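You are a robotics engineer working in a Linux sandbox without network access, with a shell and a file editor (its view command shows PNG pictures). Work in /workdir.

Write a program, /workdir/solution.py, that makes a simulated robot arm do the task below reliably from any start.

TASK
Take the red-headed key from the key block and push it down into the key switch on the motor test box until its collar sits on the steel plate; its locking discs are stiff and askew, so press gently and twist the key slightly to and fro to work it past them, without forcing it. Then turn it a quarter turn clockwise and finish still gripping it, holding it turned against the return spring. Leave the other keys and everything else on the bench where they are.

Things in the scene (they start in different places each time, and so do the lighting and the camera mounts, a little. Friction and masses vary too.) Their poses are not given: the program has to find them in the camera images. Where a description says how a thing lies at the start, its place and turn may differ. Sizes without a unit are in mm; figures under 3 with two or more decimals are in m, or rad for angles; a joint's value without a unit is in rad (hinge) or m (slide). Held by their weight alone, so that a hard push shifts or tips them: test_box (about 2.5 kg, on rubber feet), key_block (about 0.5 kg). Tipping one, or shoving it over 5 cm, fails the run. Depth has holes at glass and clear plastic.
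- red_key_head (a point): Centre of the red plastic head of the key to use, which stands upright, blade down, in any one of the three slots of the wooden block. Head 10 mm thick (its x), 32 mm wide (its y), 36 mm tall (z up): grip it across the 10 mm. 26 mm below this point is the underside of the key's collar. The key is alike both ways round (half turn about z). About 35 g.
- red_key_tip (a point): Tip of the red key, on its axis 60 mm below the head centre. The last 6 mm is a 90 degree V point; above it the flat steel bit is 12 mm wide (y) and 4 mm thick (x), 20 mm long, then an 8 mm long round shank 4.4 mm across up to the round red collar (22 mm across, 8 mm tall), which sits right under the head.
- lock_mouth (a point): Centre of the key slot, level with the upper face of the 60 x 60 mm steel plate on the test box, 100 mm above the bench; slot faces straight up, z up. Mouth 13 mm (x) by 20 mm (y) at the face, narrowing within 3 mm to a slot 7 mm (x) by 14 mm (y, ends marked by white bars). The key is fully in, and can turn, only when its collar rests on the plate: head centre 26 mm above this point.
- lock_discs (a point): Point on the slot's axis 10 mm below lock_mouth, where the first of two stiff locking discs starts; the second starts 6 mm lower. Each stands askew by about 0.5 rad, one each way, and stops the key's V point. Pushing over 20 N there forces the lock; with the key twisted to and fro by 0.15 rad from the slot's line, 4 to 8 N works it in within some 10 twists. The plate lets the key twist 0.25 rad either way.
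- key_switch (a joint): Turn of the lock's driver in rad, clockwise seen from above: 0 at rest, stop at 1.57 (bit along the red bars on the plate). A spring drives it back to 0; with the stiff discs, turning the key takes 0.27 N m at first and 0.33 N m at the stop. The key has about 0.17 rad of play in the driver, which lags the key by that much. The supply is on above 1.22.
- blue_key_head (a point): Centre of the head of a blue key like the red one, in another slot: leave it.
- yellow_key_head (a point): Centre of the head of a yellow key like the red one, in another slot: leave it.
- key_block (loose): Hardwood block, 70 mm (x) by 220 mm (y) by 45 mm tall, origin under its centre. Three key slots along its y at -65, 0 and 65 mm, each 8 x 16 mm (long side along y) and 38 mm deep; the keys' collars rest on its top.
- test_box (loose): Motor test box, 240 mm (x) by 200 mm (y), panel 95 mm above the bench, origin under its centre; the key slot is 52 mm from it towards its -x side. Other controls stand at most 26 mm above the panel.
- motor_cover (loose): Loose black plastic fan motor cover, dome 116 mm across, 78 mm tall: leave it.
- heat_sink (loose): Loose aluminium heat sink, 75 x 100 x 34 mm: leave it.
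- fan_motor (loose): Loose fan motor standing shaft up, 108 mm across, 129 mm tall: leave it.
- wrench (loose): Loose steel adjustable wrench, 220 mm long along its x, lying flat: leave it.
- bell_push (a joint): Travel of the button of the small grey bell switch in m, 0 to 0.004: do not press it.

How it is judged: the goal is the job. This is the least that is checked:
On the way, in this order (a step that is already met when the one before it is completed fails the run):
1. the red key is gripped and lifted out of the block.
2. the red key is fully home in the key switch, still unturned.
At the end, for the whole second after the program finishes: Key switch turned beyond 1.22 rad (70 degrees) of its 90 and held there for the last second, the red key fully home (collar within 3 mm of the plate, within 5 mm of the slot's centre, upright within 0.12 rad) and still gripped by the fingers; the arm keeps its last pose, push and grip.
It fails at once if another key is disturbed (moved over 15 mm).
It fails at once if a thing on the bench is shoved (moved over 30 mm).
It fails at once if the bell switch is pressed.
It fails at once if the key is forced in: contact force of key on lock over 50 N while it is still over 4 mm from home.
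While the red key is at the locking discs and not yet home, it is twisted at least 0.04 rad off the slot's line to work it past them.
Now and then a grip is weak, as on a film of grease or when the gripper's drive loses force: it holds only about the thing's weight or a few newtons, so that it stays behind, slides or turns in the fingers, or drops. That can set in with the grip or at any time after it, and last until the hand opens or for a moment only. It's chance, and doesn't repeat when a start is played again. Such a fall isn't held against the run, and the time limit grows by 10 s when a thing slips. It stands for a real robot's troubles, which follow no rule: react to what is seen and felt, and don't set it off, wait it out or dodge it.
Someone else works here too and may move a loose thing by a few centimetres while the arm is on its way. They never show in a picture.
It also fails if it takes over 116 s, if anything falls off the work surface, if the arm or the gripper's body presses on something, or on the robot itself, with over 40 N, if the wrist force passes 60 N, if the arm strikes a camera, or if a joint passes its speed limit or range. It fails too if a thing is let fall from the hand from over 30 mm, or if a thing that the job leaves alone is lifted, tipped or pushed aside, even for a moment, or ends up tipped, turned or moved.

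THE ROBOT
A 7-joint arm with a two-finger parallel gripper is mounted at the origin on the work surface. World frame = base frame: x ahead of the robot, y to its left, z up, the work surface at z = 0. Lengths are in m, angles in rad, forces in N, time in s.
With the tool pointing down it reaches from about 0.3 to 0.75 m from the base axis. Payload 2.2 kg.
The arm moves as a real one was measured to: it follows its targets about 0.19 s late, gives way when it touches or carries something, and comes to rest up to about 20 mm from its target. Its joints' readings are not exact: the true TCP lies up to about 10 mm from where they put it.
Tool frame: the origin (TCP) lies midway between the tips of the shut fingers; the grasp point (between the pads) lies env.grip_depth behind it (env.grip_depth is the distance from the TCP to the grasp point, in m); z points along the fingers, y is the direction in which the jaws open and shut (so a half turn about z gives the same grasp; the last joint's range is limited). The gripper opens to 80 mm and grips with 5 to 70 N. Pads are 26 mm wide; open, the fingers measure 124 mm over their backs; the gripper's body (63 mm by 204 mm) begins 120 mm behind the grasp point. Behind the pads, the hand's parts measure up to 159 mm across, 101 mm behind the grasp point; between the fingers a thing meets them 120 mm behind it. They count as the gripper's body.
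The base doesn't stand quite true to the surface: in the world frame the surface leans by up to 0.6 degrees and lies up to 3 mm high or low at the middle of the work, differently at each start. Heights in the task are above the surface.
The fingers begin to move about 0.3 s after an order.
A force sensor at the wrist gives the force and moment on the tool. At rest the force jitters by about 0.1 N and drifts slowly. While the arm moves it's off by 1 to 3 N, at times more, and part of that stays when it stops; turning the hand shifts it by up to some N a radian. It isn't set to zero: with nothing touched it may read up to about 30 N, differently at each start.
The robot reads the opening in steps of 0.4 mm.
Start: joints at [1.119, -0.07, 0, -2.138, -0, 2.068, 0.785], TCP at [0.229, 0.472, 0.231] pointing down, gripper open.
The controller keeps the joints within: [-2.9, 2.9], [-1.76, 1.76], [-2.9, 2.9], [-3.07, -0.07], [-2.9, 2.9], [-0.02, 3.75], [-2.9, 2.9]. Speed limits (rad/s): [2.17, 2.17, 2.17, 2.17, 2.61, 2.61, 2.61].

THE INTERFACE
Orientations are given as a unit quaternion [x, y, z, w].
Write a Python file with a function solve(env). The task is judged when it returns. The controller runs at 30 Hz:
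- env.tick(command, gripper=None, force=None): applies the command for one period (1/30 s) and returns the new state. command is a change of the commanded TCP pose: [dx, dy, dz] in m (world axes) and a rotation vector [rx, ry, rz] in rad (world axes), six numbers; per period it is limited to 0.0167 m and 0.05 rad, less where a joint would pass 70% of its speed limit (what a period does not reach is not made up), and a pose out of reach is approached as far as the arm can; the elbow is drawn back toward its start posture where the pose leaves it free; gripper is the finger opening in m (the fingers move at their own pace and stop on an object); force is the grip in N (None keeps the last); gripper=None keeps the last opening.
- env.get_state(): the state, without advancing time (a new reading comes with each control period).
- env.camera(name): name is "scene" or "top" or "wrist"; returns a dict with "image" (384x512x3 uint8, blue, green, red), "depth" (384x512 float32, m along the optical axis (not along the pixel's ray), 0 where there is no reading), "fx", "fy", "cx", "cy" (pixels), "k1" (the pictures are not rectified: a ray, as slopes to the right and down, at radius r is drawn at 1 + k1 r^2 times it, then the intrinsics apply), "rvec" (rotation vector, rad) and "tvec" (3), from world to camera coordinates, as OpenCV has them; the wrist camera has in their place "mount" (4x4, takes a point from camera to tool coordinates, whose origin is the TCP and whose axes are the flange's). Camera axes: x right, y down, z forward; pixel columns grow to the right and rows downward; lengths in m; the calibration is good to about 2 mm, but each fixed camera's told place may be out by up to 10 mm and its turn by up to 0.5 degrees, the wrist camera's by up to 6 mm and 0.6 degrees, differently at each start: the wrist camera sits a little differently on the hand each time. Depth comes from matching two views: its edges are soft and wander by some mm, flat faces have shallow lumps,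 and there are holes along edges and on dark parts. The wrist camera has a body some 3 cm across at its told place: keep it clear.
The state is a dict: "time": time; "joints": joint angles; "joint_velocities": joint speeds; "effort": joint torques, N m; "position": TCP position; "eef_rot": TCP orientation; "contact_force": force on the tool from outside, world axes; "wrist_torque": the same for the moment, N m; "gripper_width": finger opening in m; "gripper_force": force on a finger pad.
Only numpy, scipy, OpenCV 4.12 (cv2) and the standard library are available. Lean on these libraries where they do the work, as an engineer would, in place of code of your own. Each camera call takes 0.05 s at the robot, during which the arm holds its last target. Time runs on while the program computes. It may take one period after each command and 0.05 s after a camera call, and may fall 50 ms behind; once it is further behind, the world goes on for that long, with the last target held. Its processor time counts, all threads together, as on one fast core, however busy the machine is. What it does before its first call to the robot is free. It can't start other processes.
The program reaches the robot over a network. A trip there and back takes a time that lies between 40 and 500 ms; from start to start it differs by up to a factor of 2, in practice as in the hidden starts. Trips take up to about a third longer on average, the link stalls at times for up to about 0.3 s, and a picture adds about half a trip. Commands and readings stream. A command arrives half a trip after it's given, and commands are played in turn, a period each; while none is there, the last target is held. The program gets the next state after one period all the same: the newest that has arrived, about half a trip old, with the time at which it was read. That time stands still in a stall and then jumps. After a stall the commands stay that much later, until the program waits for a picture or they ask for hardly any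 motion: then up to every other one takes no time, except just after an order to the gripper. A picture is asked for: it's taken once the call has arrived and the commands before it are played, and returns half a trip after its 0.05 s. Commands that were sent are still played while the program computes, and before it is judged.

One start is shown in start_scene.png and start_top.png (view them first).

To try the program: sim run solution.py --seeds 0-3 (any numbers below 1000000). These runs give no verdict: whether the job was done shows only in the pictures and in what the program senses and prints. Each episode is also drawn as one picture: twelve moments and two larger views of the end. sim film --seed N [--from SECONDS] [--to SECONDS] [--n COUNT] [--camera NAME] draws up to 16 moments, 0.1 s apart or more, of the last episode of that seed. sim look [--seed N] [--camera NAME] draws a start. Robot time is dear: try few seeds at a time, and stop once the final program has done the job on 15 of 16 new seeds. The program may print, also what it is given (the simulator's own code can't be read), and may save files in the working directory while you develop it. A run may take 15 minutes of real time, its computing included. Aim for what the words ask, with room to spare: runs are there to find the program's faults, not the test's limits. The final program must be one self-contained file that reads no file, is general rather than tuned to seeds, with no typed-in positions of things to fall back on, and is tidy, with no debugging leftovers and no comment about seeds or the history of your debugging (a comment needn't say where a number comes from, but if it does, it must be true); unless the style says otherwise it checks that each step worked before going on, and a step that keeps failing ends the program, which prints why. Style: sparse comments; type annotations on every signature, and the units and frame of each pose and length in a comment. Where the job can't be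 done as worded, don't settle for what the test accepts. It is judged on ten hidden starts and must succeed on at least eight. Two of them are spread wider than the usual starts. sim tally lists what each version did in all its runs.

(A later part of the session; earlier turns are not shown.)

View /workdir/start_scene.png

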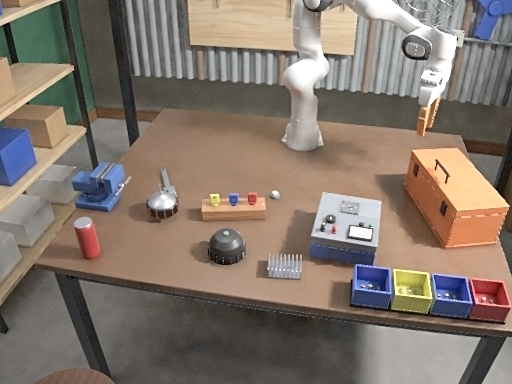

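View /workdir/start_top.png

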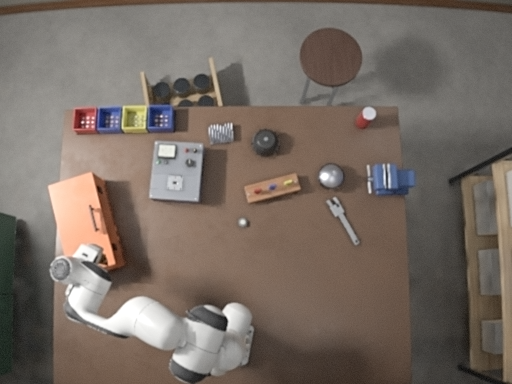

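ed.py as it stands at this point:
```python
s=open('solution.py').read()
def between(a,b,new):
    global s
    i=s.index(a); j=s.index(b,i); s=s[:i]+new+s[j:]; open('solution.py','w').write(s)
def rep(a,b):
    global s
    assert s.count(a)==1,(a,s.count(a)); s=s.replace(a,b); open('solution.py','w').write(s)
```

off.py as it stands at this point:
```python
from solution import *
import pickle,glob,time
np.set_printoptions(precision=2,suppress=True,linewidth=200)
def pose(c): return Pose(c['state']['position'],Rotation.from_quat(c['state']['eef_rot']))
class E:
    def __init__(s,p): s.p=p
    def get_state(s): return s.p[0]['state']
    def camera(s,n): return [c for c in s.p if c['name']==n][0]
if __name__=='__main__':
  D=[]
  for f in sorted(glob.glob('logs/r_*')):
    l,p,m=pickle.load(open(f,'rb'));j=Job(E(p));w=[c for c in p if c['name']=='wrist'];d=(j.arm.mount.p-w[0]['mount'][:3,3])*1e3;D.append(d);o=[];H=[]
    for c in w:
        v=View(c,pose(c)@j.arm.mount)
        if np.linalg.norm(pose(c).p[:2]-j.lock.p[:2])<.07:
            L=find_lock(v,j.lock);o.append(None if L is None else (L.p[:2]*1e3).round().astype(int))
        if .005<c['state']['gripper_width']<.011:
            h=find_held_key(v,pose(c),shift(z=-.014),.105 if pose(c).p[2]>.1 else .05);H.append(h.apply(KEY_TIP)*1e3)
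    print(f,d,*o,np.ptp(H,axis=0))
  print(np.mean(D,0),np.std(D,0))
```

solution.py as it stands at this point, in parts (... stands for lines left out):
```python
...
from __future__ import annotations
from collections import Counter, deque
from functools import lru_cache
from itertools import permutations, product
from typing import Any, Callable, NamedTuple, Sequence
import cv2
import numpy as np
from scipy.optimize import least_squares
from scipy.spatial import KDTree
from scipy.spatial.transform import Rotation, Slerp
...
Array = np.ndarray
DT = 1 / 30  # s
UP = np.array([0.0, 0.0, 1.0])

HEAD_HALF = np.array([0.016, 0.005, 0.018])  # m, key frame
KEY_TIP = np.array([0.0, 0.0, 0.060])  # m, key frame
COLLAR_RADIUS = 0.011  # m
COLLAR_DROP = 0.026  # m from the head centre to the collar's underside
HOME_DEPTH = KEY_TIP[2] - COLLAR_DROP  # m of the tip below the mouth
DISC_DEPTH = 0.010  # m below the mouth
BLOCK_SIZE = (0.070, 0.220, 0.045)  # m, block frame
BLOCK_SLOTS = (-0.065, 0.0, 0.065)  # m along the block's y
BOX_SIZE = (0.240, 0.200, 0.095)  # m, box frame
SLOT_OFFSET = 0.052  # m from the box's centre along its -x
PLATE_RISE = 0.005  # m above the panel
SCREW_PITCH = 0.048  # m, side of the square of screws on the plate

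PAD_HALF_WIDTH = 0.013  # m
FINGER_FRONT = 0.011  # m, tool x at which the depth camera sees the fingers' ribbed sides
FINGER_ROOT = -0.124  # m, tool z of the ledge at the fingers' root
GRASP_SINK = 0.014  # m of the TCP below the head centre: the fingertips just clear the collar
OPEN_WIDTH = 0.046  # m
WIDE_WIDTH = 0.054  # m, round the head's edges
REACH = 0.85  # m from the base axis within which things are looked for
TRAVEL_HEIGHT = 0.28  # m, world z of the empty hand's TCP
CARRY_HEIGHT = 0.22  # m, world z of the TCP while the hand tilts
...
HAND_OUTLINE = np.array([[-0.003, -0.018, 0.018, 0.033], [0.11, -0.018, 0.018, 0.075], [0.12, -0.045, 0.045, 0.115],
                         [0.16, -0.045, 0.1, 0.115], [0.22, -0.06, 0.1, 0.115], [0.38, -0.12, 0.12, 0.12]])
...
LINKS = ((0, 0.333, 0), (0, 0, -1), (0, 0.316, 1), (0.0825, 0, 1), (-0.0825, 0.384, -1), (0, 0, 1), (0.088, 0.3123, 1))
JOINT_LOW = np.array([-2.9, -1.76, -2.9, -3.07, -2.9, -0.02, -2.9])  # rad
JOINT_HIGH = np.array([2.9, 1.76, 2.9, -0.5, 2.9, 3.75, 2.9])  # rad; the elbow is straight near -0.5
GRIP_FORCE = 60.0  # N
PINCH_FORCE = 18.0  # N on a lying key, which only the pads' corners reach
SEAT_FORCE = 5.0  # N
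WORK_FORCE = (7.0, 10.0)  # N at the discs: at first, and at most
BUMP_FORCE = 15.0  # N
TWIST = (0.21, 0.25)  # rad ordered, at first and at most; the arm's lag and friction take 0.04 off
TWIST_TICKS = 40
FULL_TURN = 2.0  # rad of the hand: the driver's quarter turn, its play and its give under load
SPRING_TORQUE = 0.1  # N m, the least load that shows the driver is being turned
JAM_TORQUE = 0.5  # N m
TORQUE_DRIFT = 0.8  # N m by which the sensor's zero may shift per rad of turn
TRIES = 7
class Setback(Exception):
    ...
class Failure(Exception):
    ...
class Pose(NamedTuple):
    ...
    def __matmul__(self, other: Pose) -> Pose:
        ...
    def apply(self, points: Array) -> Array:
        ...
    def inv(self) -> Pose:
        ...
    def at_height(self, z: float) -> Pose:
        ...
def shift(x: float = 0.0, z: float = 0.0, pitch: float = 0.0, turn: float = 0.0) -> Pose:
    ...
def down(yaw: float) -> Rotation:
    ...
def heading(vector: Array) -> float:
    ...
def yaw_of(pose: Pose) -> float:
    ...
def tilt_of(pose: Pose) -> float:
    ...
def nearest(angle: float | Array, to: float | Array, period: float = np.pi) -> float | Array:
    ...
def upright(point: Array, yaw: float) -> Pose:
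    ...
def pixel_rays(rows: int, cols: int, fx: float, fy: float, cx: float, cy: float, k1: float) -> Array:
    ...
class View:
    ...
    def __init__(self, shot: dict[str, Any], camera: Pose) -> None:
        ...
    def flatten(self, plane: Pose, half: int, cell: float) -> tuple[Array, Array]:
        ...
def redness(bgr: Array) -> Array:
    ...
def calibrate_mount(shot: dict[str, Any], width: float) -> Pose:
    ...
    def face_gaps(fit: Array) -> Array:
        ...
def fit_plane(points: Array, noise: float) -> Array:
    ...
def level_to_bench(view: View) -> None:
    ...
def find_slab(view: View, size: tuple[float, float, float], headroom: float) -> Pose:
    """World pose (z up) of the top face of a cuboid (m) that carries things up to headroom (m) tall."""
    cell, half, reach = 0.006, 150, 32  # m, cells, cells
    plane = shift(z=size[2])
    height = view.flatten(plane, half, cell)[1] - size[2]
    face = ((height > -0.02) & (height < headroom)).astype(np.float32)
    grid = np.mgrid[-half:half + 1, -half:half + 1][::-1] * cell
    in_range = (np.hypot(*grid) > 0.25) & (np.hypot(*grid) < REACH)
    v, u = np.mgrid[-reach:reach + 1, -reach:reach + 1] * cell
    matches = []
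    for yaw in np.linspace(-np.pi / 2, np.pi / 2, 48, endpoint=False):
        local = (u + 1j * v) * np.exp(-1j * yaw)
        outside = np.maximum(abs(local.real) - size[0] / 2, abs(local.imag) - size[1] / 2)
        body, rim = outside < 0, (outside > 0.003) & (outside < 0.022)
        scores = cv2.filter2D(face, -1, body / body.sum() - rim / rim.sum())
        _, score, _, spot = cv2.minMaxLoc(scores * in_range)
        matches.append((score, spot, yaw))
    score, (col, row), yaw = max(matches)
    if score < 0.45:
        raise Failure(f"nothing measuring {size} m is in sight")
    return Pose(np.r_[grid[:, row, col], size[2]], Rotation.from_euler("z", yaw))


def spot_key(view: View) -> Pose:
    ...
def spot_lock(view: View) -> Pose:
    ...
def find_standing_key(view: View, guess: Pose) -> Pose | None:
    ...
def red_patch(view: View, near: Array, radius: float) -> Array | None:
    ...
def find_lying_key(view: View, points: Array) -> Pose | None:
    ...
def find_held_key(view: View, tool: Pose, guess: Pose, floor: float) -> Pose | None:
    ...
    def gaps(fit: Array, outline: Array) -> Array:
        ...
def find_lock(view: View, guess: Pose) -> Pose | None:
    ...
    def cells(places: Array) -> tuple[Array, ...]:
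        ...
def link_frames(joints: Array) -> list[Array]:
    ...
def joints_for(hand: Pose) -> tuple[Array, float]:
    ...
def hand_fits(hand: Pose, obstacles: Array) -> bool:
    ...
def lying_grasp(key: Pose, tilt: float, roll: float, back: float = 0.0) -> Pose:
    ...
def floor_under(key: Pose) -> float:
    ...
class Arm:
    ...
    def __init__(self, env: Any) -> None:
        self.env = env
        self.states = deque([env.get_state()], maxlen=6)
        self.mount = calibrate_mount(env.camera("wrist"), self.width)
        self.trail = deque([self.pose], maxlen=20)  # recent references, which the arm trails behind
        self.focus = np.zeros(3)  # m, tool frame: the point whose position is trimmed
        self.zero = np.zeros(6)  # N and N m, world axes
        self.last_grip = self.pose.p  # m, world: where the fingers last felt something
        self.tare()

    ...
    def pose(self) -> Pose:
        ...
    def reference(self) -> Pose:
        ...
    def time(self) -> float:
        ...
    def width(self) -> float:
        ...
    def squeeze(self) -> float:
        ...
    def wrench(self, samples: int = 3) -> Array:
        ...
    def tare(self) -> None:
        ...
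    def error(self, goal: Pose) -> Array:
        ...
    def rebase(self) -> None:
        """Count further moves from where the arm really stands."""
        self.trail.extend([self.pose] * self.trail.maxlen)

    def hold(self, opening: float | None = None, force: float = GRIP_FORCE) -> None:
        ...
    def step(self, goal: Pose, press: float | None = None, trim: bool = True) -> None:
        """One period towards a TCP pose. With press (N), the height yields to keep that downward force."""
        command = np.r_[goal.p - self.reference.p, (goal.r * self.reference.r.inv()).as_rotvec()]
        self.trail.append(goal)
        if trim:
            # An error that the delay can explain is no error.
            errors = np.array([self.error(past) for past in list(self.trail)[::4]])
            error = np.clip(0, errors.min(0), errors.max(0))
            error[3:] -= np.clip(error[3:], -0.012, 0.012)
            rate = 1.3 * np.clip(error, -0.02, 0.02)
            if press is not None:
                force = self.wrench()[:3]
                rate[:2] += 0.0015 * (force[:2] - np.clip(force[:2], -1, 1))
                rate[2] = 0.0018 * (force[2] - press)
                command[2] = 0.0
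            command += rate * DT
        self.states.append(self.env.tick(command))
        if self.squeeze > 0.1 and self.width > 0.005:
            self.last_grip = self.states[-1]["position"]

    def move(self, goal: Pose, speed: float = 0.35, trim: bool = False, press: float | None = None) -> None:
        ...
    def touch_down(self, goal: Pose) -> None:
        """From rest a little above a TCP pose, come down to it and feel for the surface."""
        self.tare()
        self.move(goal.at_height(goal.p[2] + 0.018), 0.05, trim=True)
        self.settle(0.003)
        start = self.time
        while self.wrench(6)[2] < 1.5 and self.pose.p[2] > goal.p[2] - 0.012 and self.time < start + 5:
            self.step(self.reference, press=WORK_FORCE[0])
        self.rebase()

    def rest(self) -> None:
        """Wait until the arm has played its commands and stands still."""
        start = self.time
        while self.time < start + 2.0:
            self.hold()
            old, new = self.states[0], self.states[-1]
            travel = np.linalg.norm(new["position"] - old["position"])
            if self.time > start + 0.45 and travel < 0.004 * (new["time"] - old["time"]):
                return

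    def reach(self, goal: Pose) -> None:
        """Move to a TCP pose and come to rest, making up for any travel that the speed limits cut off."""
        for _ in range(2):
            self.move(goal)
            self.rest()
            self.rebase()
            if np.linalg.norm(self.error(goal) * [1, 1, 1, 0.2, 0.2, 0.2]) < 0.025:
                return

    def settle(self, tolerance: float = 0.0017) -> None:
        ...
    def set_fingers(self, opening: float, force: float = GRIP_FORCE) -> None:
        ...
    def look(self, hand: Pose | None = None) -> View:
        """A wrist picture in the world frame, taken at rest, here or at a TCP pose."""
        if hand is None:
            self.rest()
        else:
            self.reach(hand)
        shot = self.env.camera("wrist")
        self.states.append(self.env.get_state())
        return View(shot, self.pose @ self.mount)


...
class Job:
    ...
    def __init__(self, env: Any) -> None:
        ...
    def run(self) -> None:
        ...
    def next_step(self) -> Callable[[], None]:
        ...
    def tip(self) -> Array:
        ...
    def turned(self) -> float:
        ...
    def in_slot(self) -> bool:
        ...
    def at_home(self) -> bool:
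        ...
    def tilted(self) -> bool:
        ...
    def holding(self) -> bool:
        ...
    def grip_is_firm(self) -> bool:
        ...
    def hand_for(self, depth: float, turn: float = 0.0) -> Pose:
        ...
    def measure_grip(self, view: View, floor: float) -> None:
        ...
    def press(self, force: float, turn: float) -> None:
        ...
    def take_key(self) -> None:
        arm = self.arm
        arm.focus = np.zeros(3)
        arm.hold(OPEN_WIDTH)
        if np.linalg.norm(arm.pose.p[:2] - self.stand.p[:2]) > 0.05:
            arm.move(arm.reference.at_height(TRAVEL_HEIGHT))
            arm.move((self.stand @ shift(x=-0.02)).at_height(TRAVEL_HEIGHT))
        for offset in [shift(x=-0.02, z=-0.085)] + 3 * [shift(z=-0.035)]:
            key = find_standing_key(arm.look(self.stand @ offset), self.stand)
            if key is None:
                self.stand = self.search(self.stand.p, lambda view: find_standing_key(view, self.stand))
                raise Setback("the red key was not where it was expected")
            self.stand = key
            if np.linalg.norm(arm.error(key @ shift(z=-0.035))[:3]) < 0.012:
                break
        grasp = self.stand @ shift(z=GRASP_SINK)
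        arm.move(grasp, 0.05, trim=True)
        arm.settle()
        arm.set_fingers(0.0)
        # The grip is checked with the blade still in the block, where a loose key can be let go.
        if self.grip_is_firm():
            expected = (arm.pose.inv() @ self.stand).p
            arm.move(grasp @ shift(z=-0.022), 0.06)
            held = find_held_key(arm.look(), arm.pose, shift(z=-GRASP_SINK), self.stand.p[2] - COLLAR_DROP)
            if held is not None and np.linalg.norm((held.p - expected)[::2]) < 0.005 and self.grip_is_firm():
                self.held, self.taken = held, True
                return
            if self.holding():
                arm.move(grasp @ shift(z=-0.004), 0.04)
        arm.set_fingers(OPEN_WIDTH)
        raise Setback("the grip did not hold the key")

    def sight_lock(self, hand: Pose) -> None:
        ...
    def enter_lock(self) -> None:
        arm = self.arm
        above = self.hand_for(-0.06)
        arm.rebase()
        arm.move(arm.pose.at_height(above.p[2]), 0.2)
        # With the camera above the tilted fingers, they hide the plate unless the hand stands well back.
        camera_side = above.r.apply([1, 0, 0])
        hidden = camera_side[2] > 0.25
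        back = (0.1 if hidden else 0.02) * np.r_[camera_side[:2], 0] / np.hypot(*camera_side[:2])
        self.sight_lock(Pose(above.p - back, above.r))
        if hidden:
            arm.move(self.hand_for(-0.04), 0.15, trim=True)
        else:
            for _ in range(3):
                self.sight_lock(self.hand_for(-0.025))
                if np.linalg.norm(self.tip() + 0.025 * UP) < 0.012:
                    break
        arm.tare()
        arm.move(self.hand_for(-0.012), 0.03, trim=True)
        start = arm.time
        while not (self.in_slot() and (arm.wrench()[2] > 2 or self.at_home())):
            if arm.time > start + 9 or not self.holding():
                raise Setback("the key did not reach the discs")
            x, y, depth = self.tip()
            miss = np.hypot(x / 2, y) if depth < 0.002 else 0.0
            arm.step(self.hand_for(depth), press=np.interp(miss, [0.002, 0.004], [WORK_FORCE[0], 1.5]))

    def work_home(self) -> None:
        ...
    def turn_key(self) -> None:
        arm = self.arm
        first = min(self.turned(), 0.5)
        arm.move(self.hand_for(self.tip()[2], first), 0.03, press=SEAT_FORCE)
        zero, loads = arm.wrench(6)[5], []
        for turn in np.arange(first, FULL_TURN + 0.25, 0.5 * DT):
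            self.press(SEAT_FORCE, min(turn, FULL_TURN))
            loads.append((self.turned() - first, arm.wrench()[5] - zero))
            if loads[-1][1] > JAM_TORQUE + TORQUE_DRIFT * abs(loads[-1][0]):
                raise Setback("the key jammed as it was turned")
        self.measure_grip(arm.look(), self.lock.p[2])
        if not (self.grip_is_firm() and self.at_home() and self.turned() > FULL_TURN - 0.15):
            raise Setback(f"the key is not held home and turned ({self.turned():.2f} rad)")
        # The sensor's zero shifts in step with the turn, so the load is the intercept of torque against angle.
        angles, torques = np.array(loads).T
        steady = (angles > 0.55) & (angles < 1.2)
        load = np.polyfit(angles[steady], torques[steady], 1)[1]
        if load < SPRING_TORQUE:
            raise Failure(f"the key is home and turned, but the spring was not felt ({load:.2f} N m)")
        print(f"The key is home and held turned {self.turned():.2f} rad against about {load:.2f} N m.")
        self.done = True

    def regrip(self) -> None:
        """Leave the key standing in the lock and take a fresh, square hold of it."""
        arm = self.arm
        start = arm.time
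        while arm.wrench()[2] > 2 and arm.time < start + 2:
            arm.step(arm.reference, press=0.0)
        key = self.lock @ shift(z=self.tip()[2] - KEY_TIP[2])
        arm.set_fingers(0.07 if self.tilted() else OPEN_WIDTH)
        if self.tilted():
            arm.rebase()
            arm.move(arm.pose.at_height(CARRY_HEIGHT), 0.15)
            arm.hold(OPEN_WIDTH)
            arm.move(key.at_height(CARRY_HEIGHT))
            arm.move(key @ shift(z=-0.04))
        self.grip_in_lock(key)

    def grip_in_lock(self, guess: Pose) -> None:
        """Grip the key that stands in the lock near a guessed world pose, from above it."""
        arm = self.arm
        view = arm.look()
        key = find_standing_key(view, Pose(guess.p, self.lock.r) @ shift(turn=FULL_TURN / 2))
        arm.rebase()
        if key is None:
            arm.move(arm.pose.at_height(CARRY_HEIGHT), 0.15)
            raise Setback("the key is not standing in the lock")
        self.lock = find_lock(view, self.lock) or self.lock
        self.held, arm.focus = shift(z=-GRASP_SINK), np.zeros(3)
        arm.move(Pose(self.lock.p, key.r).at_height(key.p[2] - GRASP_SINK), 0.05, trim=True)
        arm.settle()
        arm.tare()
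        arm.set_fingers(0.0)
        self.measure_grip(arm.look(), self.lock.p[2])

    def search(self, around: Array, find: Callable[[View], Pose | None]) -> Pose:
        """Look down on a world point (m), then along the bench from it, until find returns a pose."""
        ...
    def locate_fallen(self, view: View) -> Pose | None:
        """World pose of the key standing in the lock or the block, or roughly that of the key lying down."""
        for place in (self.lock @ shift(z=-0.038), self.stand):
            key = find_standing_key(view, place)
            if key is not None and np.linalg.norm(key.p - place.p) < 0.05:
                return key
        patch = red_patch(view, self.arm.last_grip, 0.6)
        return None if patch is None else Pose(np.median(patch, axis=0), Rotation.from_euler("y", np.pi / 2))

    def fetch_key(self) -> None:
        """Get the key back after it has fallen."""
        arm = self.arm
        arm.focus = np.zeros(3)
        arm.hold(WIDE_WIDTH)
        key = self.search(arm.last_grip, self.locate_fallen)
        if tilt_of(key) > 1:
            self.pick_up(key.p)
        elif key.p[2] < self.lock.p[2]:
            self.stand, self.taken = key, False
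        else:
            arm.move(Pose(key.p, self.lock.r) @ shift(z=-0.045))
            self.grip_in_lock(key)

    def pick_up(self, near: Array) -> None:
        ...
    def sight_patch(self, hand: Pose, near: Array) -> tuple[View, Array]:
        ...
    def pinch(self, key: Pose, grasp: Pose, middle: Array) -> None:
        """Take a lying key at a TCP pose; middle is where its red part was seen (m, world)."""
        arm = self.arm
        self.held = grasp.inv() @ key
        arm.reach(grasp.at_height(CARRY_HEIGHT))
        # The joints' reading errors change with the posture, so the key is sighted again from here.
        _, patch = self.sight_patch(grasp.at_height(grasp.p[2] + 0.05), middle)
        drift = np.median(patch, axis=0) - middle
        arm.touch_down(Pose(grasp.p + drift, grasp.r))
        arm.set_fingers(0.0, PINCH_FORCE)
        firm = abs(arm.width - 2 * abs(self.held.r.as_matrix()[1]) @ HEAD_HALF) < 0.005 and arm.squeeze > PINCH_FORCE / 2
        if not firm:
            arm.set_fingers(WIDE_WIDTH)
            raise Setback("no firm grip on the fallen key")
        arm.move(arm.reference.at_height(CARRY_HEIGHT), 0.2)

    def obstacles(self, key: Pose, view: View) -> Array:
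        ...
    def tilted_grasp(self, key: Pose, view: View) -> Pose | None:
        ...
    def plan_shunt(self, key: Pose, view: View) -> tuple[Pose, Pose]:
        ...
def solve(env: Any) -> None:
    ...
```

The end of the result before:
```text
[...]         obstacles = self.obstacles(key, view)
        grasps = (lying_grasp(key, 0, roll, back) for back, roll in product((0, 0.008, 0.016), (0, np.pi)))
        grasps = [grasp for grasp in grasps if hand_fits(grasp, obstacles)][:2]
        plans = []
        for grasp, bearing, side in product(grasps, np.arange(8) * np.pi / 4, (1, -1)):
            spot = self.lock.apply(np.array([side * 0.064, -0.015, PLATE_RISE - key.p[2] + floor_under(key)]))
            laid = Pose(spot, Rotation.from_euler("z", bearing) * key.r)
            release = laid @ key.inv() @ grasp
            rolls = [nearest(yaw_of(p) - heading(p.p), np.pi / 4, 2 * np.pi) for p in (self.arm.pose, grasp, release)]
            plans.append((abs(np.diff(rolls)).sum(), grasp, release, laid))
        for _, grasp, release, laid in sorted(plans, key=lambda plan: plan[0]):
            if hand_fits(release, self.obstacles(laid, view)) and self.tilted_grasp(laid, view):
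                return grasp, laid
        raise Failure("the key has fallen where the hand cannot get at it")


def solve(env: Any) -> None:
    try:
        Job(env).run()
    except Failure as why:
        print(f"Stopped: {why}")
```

```bash
cd /workdir; python3 - <<'E'
from ed import *
rep('''        """Count further moves from where the arm really stands."""
''','''        """Come to rest and count further moves from where the arm really stands."""
        self.rest()
''')
between("    def rest(","    def reach(",'''    def rest(self) -> None:
        """Wait until the arm has played its commands and stands still."""
        while self.time < self.moved_at + 2.0:
            old, new = self.states[0], self.states[-1]
            travel = np.linalg.norm(new["position"] - old["position"])
            if self.time > self.moved_at + 0.5 and travel < 0.004 * (new["time"] - old["time"]):
                return
            self.hold()

''')
rep("            self.rest()\n            self.rebase()\n","            self.rebase()\n")
rep("        if self.squeeze > 0.1 and","        self.moved_at = self.time\n        if self.squeeze > 0.1 and")
rep("        self.last_grip = self.pose.p","        self.moved_at = self.time\n        self.last_grip = self.pose.p")
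rep("""            if held is not None and np.linalg.norm((held.p - expected)[::2]) < 0.005 and self.grip_is_firm():""",
"""            if held is not None and all(abs(held.p - expected) < [0.006, 0.006, 0.004]) and self.grip_is_firm():""")
rep("""        first = min(self.turned(), 0.5)
""","""        self.measure_grip(arm.look(), self.lock.p[2])
        if not self.at_home():
            raise Setback("the key is not home, so it cannot be turned")
        first, seated = min(self.turned(), 0.5), self.tip()[2]
""")
rep("arm.move(self.hand_for(self.tip()[2], first)","arm.move(self.hand_for(seated, first)")
rep("""            self.press(SEAT_FORCE, min(turn, FULL_TURN))
""","""            rise = seated - self.tip()[2]
            self.press(np.interp(rise, [0.0007, 0.002], [SEAT_FORCE, 2 * SEAT_FORCE]), min(turn, FULL_TURN))
""")
between("        key = self.lock @ shift(z=self.tip()[2] - KEY_TIP[2])","        arm.rebase()\n        if key is None:",'''        arm.set_fingers(0.07 if self.tilted() else OPEN_WIDTH)
        if self.tilted():
            arm.rebase()
            arm.move(arm.pose.at_height(CARRY_HEIGHT), 0.15)
            arm.hold(OPEN_WIDTH)
            arm.reach(self.lock @ shift(z=-0.105))
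        self.grip_in_lock()

    def grip_in_lock(self) -> None:
        """With the hand open above or around it, grip the key that stands in the lock."""
        arm = self.arm
        view = arm.look()
        key = find_standing_key(view, self.lock @ shift(z=-HEAD_OVER_LOCK, turn=FULL_TURN / 2))
''')
rep("            self.grip_in_lock(key)","            self.grip_in_lock()")
rep("self.lock @ shift(z=-0.038)","self.lock @ shift(z=-HEAD_OVER_LOCK)")
rep("BLOCK_SIZE = ","HEAD_OVER_LOCK = 0.038  # m, head centre above the mouth, between home and standing on the discs\nBLOCK_SIZE = ")
rep("""        firm = abs(arm.width - 2 * abs(self.held.r.as_matrix()[1]) @ HEAD_HALF) < 0.005 and arm.squeeze > PINCH_FORCE / 2
        if not firm:""","""        span = 2 * abs(self.held.r.as_matrix()[1]) @ HEAD_HALF
        if abs(arm.width - span) > 0.005 or arm.squeeze < PINCH_FORCE / 2:""")
E
OMP_NUM_THREADS=1 python3 - <<'E'
import inspect
from off import *
exec(inspect.getsource(find_slab).replace("    matches = []","    matches = [];A=[]").replace("        matches.append(","        A.append(scores*in_range);matches.append(").replace("    if score < 0.45","    A=np.max(A,0);A[max(row-18,0):row+18,col-18:col+18]=0;print(round(score,2),round(float(A.max()),2),end=' | ')\n    if score < 0.45"))
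exec(inspect.getsource(spot_key).replace("    reddest =","    print(np.sort([np.percentile(redness(patch), 95) for patch in patches]),end=' | ')\n    reddest ="))
exec(inspect.getsource(spot_lock).replace("    plain =","    print(np.array([view.flatten(end, 15, 0.003)[0].mean(2).std() for end in ends]))\n    plain ="))
for f in sorted(glob.glob('logs/r_*')):
    shot=E(pickle.load(open(f,'rb'))[1]).camera('top');view = View(shot, Pose(shot["tvec"], Rotation.from_rotvec(shot["rvec"])).inv());level_to_bench(view);spot_key(view);spot_lock(view)
E
(cat solution.py wrap.txt inj.txt; cat <<'E'
_MODES={97:'box'}
_FAULTS[:]=[(lambda j:_c(j) and abs(j.stand.p[1]-.097)<.01,15)]
_o=Job.take_key
def take_key(j):
    _o(j)
    if abs(j.stand.p[1]-.097)>.01 and not _F['on']: _FAULTS[:]=[(lambda j:j.arm.pose.p[2]>.18,'weak'),(lambda j:j.in_slot() and j.turned()>1.8,'weak')]
Job.take_key=take_key
E
) > dev.py; sim run dev.py --seeds 8-9 | grep -v -e None -e spot_
```

```text
0.93 0.4 | [-0.05  0.13  0.27] | 0.94 0.32 | [11.43 32.6 ]
0.88 0.48 | [-0.08  0.13  0.29] | 0.94 0.33 | [10.77 36.97]
0.84 0.36 | [-0.1   0.12  0.19] | 0.9 0.3 | [12.02 35.7 ]
0.9 0.33 | [-0.08  0.13  0.21] | 0.88 0.3 | [15.57 34.49]
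0.9 0.38 | [-0.06  0.11  0.16] | 0.91 0.31 | [12.45 34.2 ]
0.9 0.37 | [-0.06  0.13  0.23] | 0.95 0.33 | [14.12 40.  ]
0.89 0.36 | [-0.08  0.13  0.22] | 0.94 0.33 | [13.95 38.72]
0.93 0.39 | [-0.04  0.14  0.32] | 0.9 0.29 | [12.38 34.96]
0.93 0.37 | [-0.06  0.13  0.24] | 0.92 0.3 | [20.43 33.43]
0.91 0.36 | [-0.08  0.12  0.28] | 0.94 0.33 | [20.44 36.29]
0.91 0.33 | [-0.05  0.15  0.27] | 0.94 0.31 | [15.92 39.62]
0.87 0.27 | [-0.05  0.14  0.23] | 0.9 0.28 | [ 9.8  33.52]
0.89 0.37 | [-0.07  0.15  0.27] | 0.93 0.3 | [10.17 34.47]
0.89 0.33 | [-0.06  0.14  0.22] | 0.94 0.33 | [10.51 36.46]
seed 8: ran (25.47 s, 0.82 s of it while the program computed)
  peaks (forces smoothed over 0.04 s; joint_speed as a share of its limit): {'wrist_N': 1.52, 'joint_speed': 0.36}
  printed:
    6.3    find_standing_key [585.8  95.5  73.6] yaw 1.579 pitch 0.000
    8.0    find_standing_key [584.7  97.5  73.1] yaw 1.581 pitch 0.000
    14.0    find_held_key [ -3.4   0.  -14. ] yaw 0.000 pitch -0.033
    14.0 take_key | tip [397.8 155.3  73.6] turn -0.07 F [-0.08  0.3  -0.31  0.01] w 7.8 f 60
    16.9 INJECT 15
    18.0    find_lock [ 403.  -292.   104.2] yaw 1.476 pitch 0.000
    18.0 enter_lock | tip [-22.5  13.3 -58.4] turn -0.02 F [ 0.28  0.07 -0.13  0.01] w 12.3 f 0
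    18.0 enter_lock: the key is not seen in the fingers
    19.5    find_lock [ 402.8 -291.9  104. ] yaw 1.474 pitch 0.000
    19.5    find_held_key [ -3.3   0.  -36.1] yaw 0.000 pitch 0.037
    19.5 enter_lock | tip [-21.   -0.5 -60.5] turn -0.01 F [ 0.32  0.17 -0.1   0.01] w 0.4 f 0
    19.5 enter_lock: the key is not seen in the fingers
    24.0    find_lying_key [ 370.5 -417.1   19.1] yaw 2.467 pitch 0.553
    24.1 plan_shunt | tip [-203.7  -21.   -72. ] turn -0.09 F [ 0.21 -0.08 -0.22  0.01] w 53.9 f 0
    24.1 pick_up | tip [-203.7  -21.   -72. ] turn -0.09 F [ 0.21 -0.08 -0.22  0.01] w 53.9 f 0
    24.1 fetch_key | tip [-203.7  -21.   -72. ] turn -0.09 F [ 0.21 -0.08 -0.22  0.01] w 53.9 f 0
    24.1 Stopped: the key has fallen where the hand cannot get at it
    logs/r_816920.pkl END dF [ 0.1 -0.1 -0.3] dT [-0.12 -0.06  0.  ] w 0.05394 0.0
seed 9: ran (57.51 s, 0.82 s of it while the program computed)
  peaks (forces smoothed over 0.04 s; joint_speed as a share of its limit): {'wrist_N': 9.14, 'joint_speed': 0.45}; upsets: ['test_box was moved 22 mm at 18.1 s']
  printed:
    5.6    find_standing_key [613.5 357.4  70.3] yaw 1.369 pitch 0.000
    7.1    find_standing_key [612.9 358.9  70.4] yaw 1.408 pitch 0.000
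    12.6    find_held_key [ -1.8   0.  -14.2] yaw 0.000 pitch -0.010
    12.6 take_key | tip [565.7 326.4  76. ] turn 0.49 F [-0.76 -0.38 -0.77 -0.04] w 7.8 f 60
    13.7 INJECT weak
    17.5    find_lock [ 480.6 -287.7  102.6] yaw 1.841 pitch 0.000
    17.5    find_held_key [ -1.7   0.  -14.2] yaw 0.000 pitch -0.002
    19.2    find_lock [ 462.  -297.5  102.9] yaw 1.841 pitch 0.000
    19.2    find_held_key [ -1.8   0.  -14.3] yaw 0.000 pitch -0.010
    20.7    find_lock [ 462.4 -297.7  102.6] yaw 1.851 pitch 0.000
    20.7    find_held_key [ -1.6   0.  -14.2] yaw 0.000 pitch -0.018
    25.0 enter_lock | tip [-1.9  1.4 15.2] turn 0.01 F [-0.82  0.05  2.15  0.01] w 9.7 f 5
    28.0    find_standing_key [ 463.2 -296.4  143. ] yaw 2.126 pitch 0.000
    28.0    find_lock [ 463.1 -297.2  102.7] yaw 1.851 pitch 0.000
    31.5    find_held_key [ -2.2   0.  -12.9] yaw 0.000 pitch 0.002
    31.5 grip_in_lock | tip [-0.9  0.1 19.7] turn -0.27 F [-0.16  0.38  0.43 -0.  ] w 7.8 f 60
    31.5 regrip | tip [-0.9  0.1 19.7] turn -0.27 F [-0.16  0.38  0.43 -0.  ] w 7.8 f 60
    36.9    find_held_key [ -2.3   0.  -12.9] yaw 0.000 pitch 0.003
    36.9 work_home | tip [-0.7  0.8 34. ] turn -0.02 F [-0.62 -0.28  6.62  0.01] w 7.8 f 60
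    37.2    find_held_key [ -2.2   0.  -12.8] yaw 0.000 pitch 0.009
    41.6 INJECT weak
    41.8 turn_key | tip [-1.1 -0.3 34.1] turn 1.92 F [ 1.43 -0.43  3.9   0.46] w 10.0 f 5
    41.8 turn_key: the grip has gone weak
    43.8    find_standing_key [ 461.1 -294.9  127.2] yaw 0.435 pitch 0.000
    44.0    find_lock [ 461.8 -297.1  101.1] yaw 1.843 pitch 0.000
    46.5    find_held_key [ -9.1   0.  -14.7] yaw 0.000 pitch 0.125
    46.5 grip_in_lock | tip [-0.1 -2.4 32.9] turn 1.43 F [ 1.12 -0.98 -0.81  0.03] w 27.2 f 60
    46.5 regrip | tip [-0.1 -2.4 32.9] turn 1.43 F [ 1.12 -0.98 -0.81  0.03] w 27.2 f 60
    47.6    find_standing_key [ 463.1 -296.6  129.1] yaw 1.465 pitch 0.000
    47.6    find_lock [ 464.4 -297.2  102.8] yaw 1.843 pitch 0.000
    50.9    find_held_key [ -1.6   0.  -14.4] yaw 0.000 pitch 0.002
    50.9 grip_in_lock | tip [-0.3 -0.8 33.7] turn 0.38 F [-2.49  1.03  2.65  0.05] w 7.8 f 60
    50.9 regrip | tip [-0.3 -0.8 33.7] turn 0.38 F [-2.49  1.03  2.65  0.05] w 7.8 f 60
    51.2    find_held_key [ -1.5   0.  -14.5] yaw 0.000 pitch -0.017
    56.0    find_held_key [ -1.7   0.  -14.6] yaw 0.000 pitch -0.024
    56.0 The key is home and held turned 1.96 rad against about 0.17 N m.
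    56.0 turn_key | tip [ 0.1 -2.1 33.9] turn 1.96 F [-2.54 -0.36  5.61  0.49] w 7.8 f 60
    logs/r_405551.pkl END dF [-2.9 -0.3  5.1] dT [-0.15  0.95  0.45] w 0.0078119999999999995 59.98973786830902
seed 8 drawn, picture: /workdir/pics/film_36_8.png
seed 9 drawn, picture: /workdir/pics/film_36_9.png
2 run
```

```bash
cd /workdir; cp logs/r_816920.pkl logs/d_8d.pkl; python3 - <<'E'
from ed import *
rep("""        arm = self.arm
        start = arm.time
        while arm.wrench()[2] > 2""","""        arm = self.arm
        if self.at_home() and self.turned() > 0.5:
            arm.move(self.hand_for(HOME_DEPTH, 0.2), press=2.0)
        start = arm.time
        while arm.wrench()[2] > 2""")
rep("np.percentile(redness(patch), 95)","np.percentile(redness(patch), 99.5)")
rep("score < 0.45","score < 0.55")
E
OMP_NUM_THREADS=1 python3 - <<'E'
import inspect
from off import *
exec(inspect.getsource(spot_key).replace("    reddest =","    print(np.sort([np.percentile(redness(patch), 99.5) for patch in patches]),end=' | ')\n    reddest ="))
for f in sorted(glob.glob('logs/r_*')):
    p=pickle.load(open(f,'rb'))[1];shot=E(p).camera('top');view = View(shot, Pose(shot["tvec"], Rotation.from_rotvec(shot["rvec"])).inv());level_to_bench(view);spot_key(view)
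    j=Job(E(p));v=View(p[2],pose(p[2])@j.arm.mount);k=find_standing_key(v,j.stand);q=k.inv().apply(v.points);r=redness(v.image)
    print(np.percentile(r[np.all(abs(q+.018*UP)<[.013,.003,.003],-1)],[5,50]),np.percentile(r[np.all(abs(q-.026*UP)<[.1,.03,.003],-1)],[50,95]))
cv2.imwrite('v.png',cv2.resize(pickle.load(open('logs/d_8d.pkl','rb'))[1][-1]['image'],None,fx=2,fy=2))
E
```

View /workdir/v.png

```text
[-0.04  0.16  0.32] | [0.4  0.45] [-0.03  0.  ]
[-0.06  0.15  0.32] | [0.41 0.44] [-0.04  0.01]
[-0.09  0.14  0.23] | [0.4  0.44] [-0.07 -0.03]
[-0.07  0.18  0.27] | [0.37 0.42] [-0.06 -0.01]
[-0.05  0.16  0.19] | [0.29 0.38] [-0.07 -0.01]
[-0.05  0.16  0.3 ] | [0.24 0.4 ] [-0.04  0.02]
[-0.06  0.17  0.28] | [0.36 0.42] [-0.07 -0.04]
[-0.03  0.17  0.36] | [0.41 0.47] [-0.04  0.02]
[-0.05  0.16  0.3 ] | [0.38 0.43] [-0.04  0.  ]
[-0.07  0.15  0.32] | [0.39 0.46] [-0.06 -0.02]
[-0.04  0.17  0.34] | [0.35 0.42] [-0.    0.05]
[-0.04  0.19  0.27] | [0.38 0.44] [-0.06 -0.03]
[-0.06  0.17  0.32] | [0.41 0.46] [-0.04 -0.02]
[-0.04  0.2   0.27] | [0.09 0.37] [-0.04  0.  ]
```

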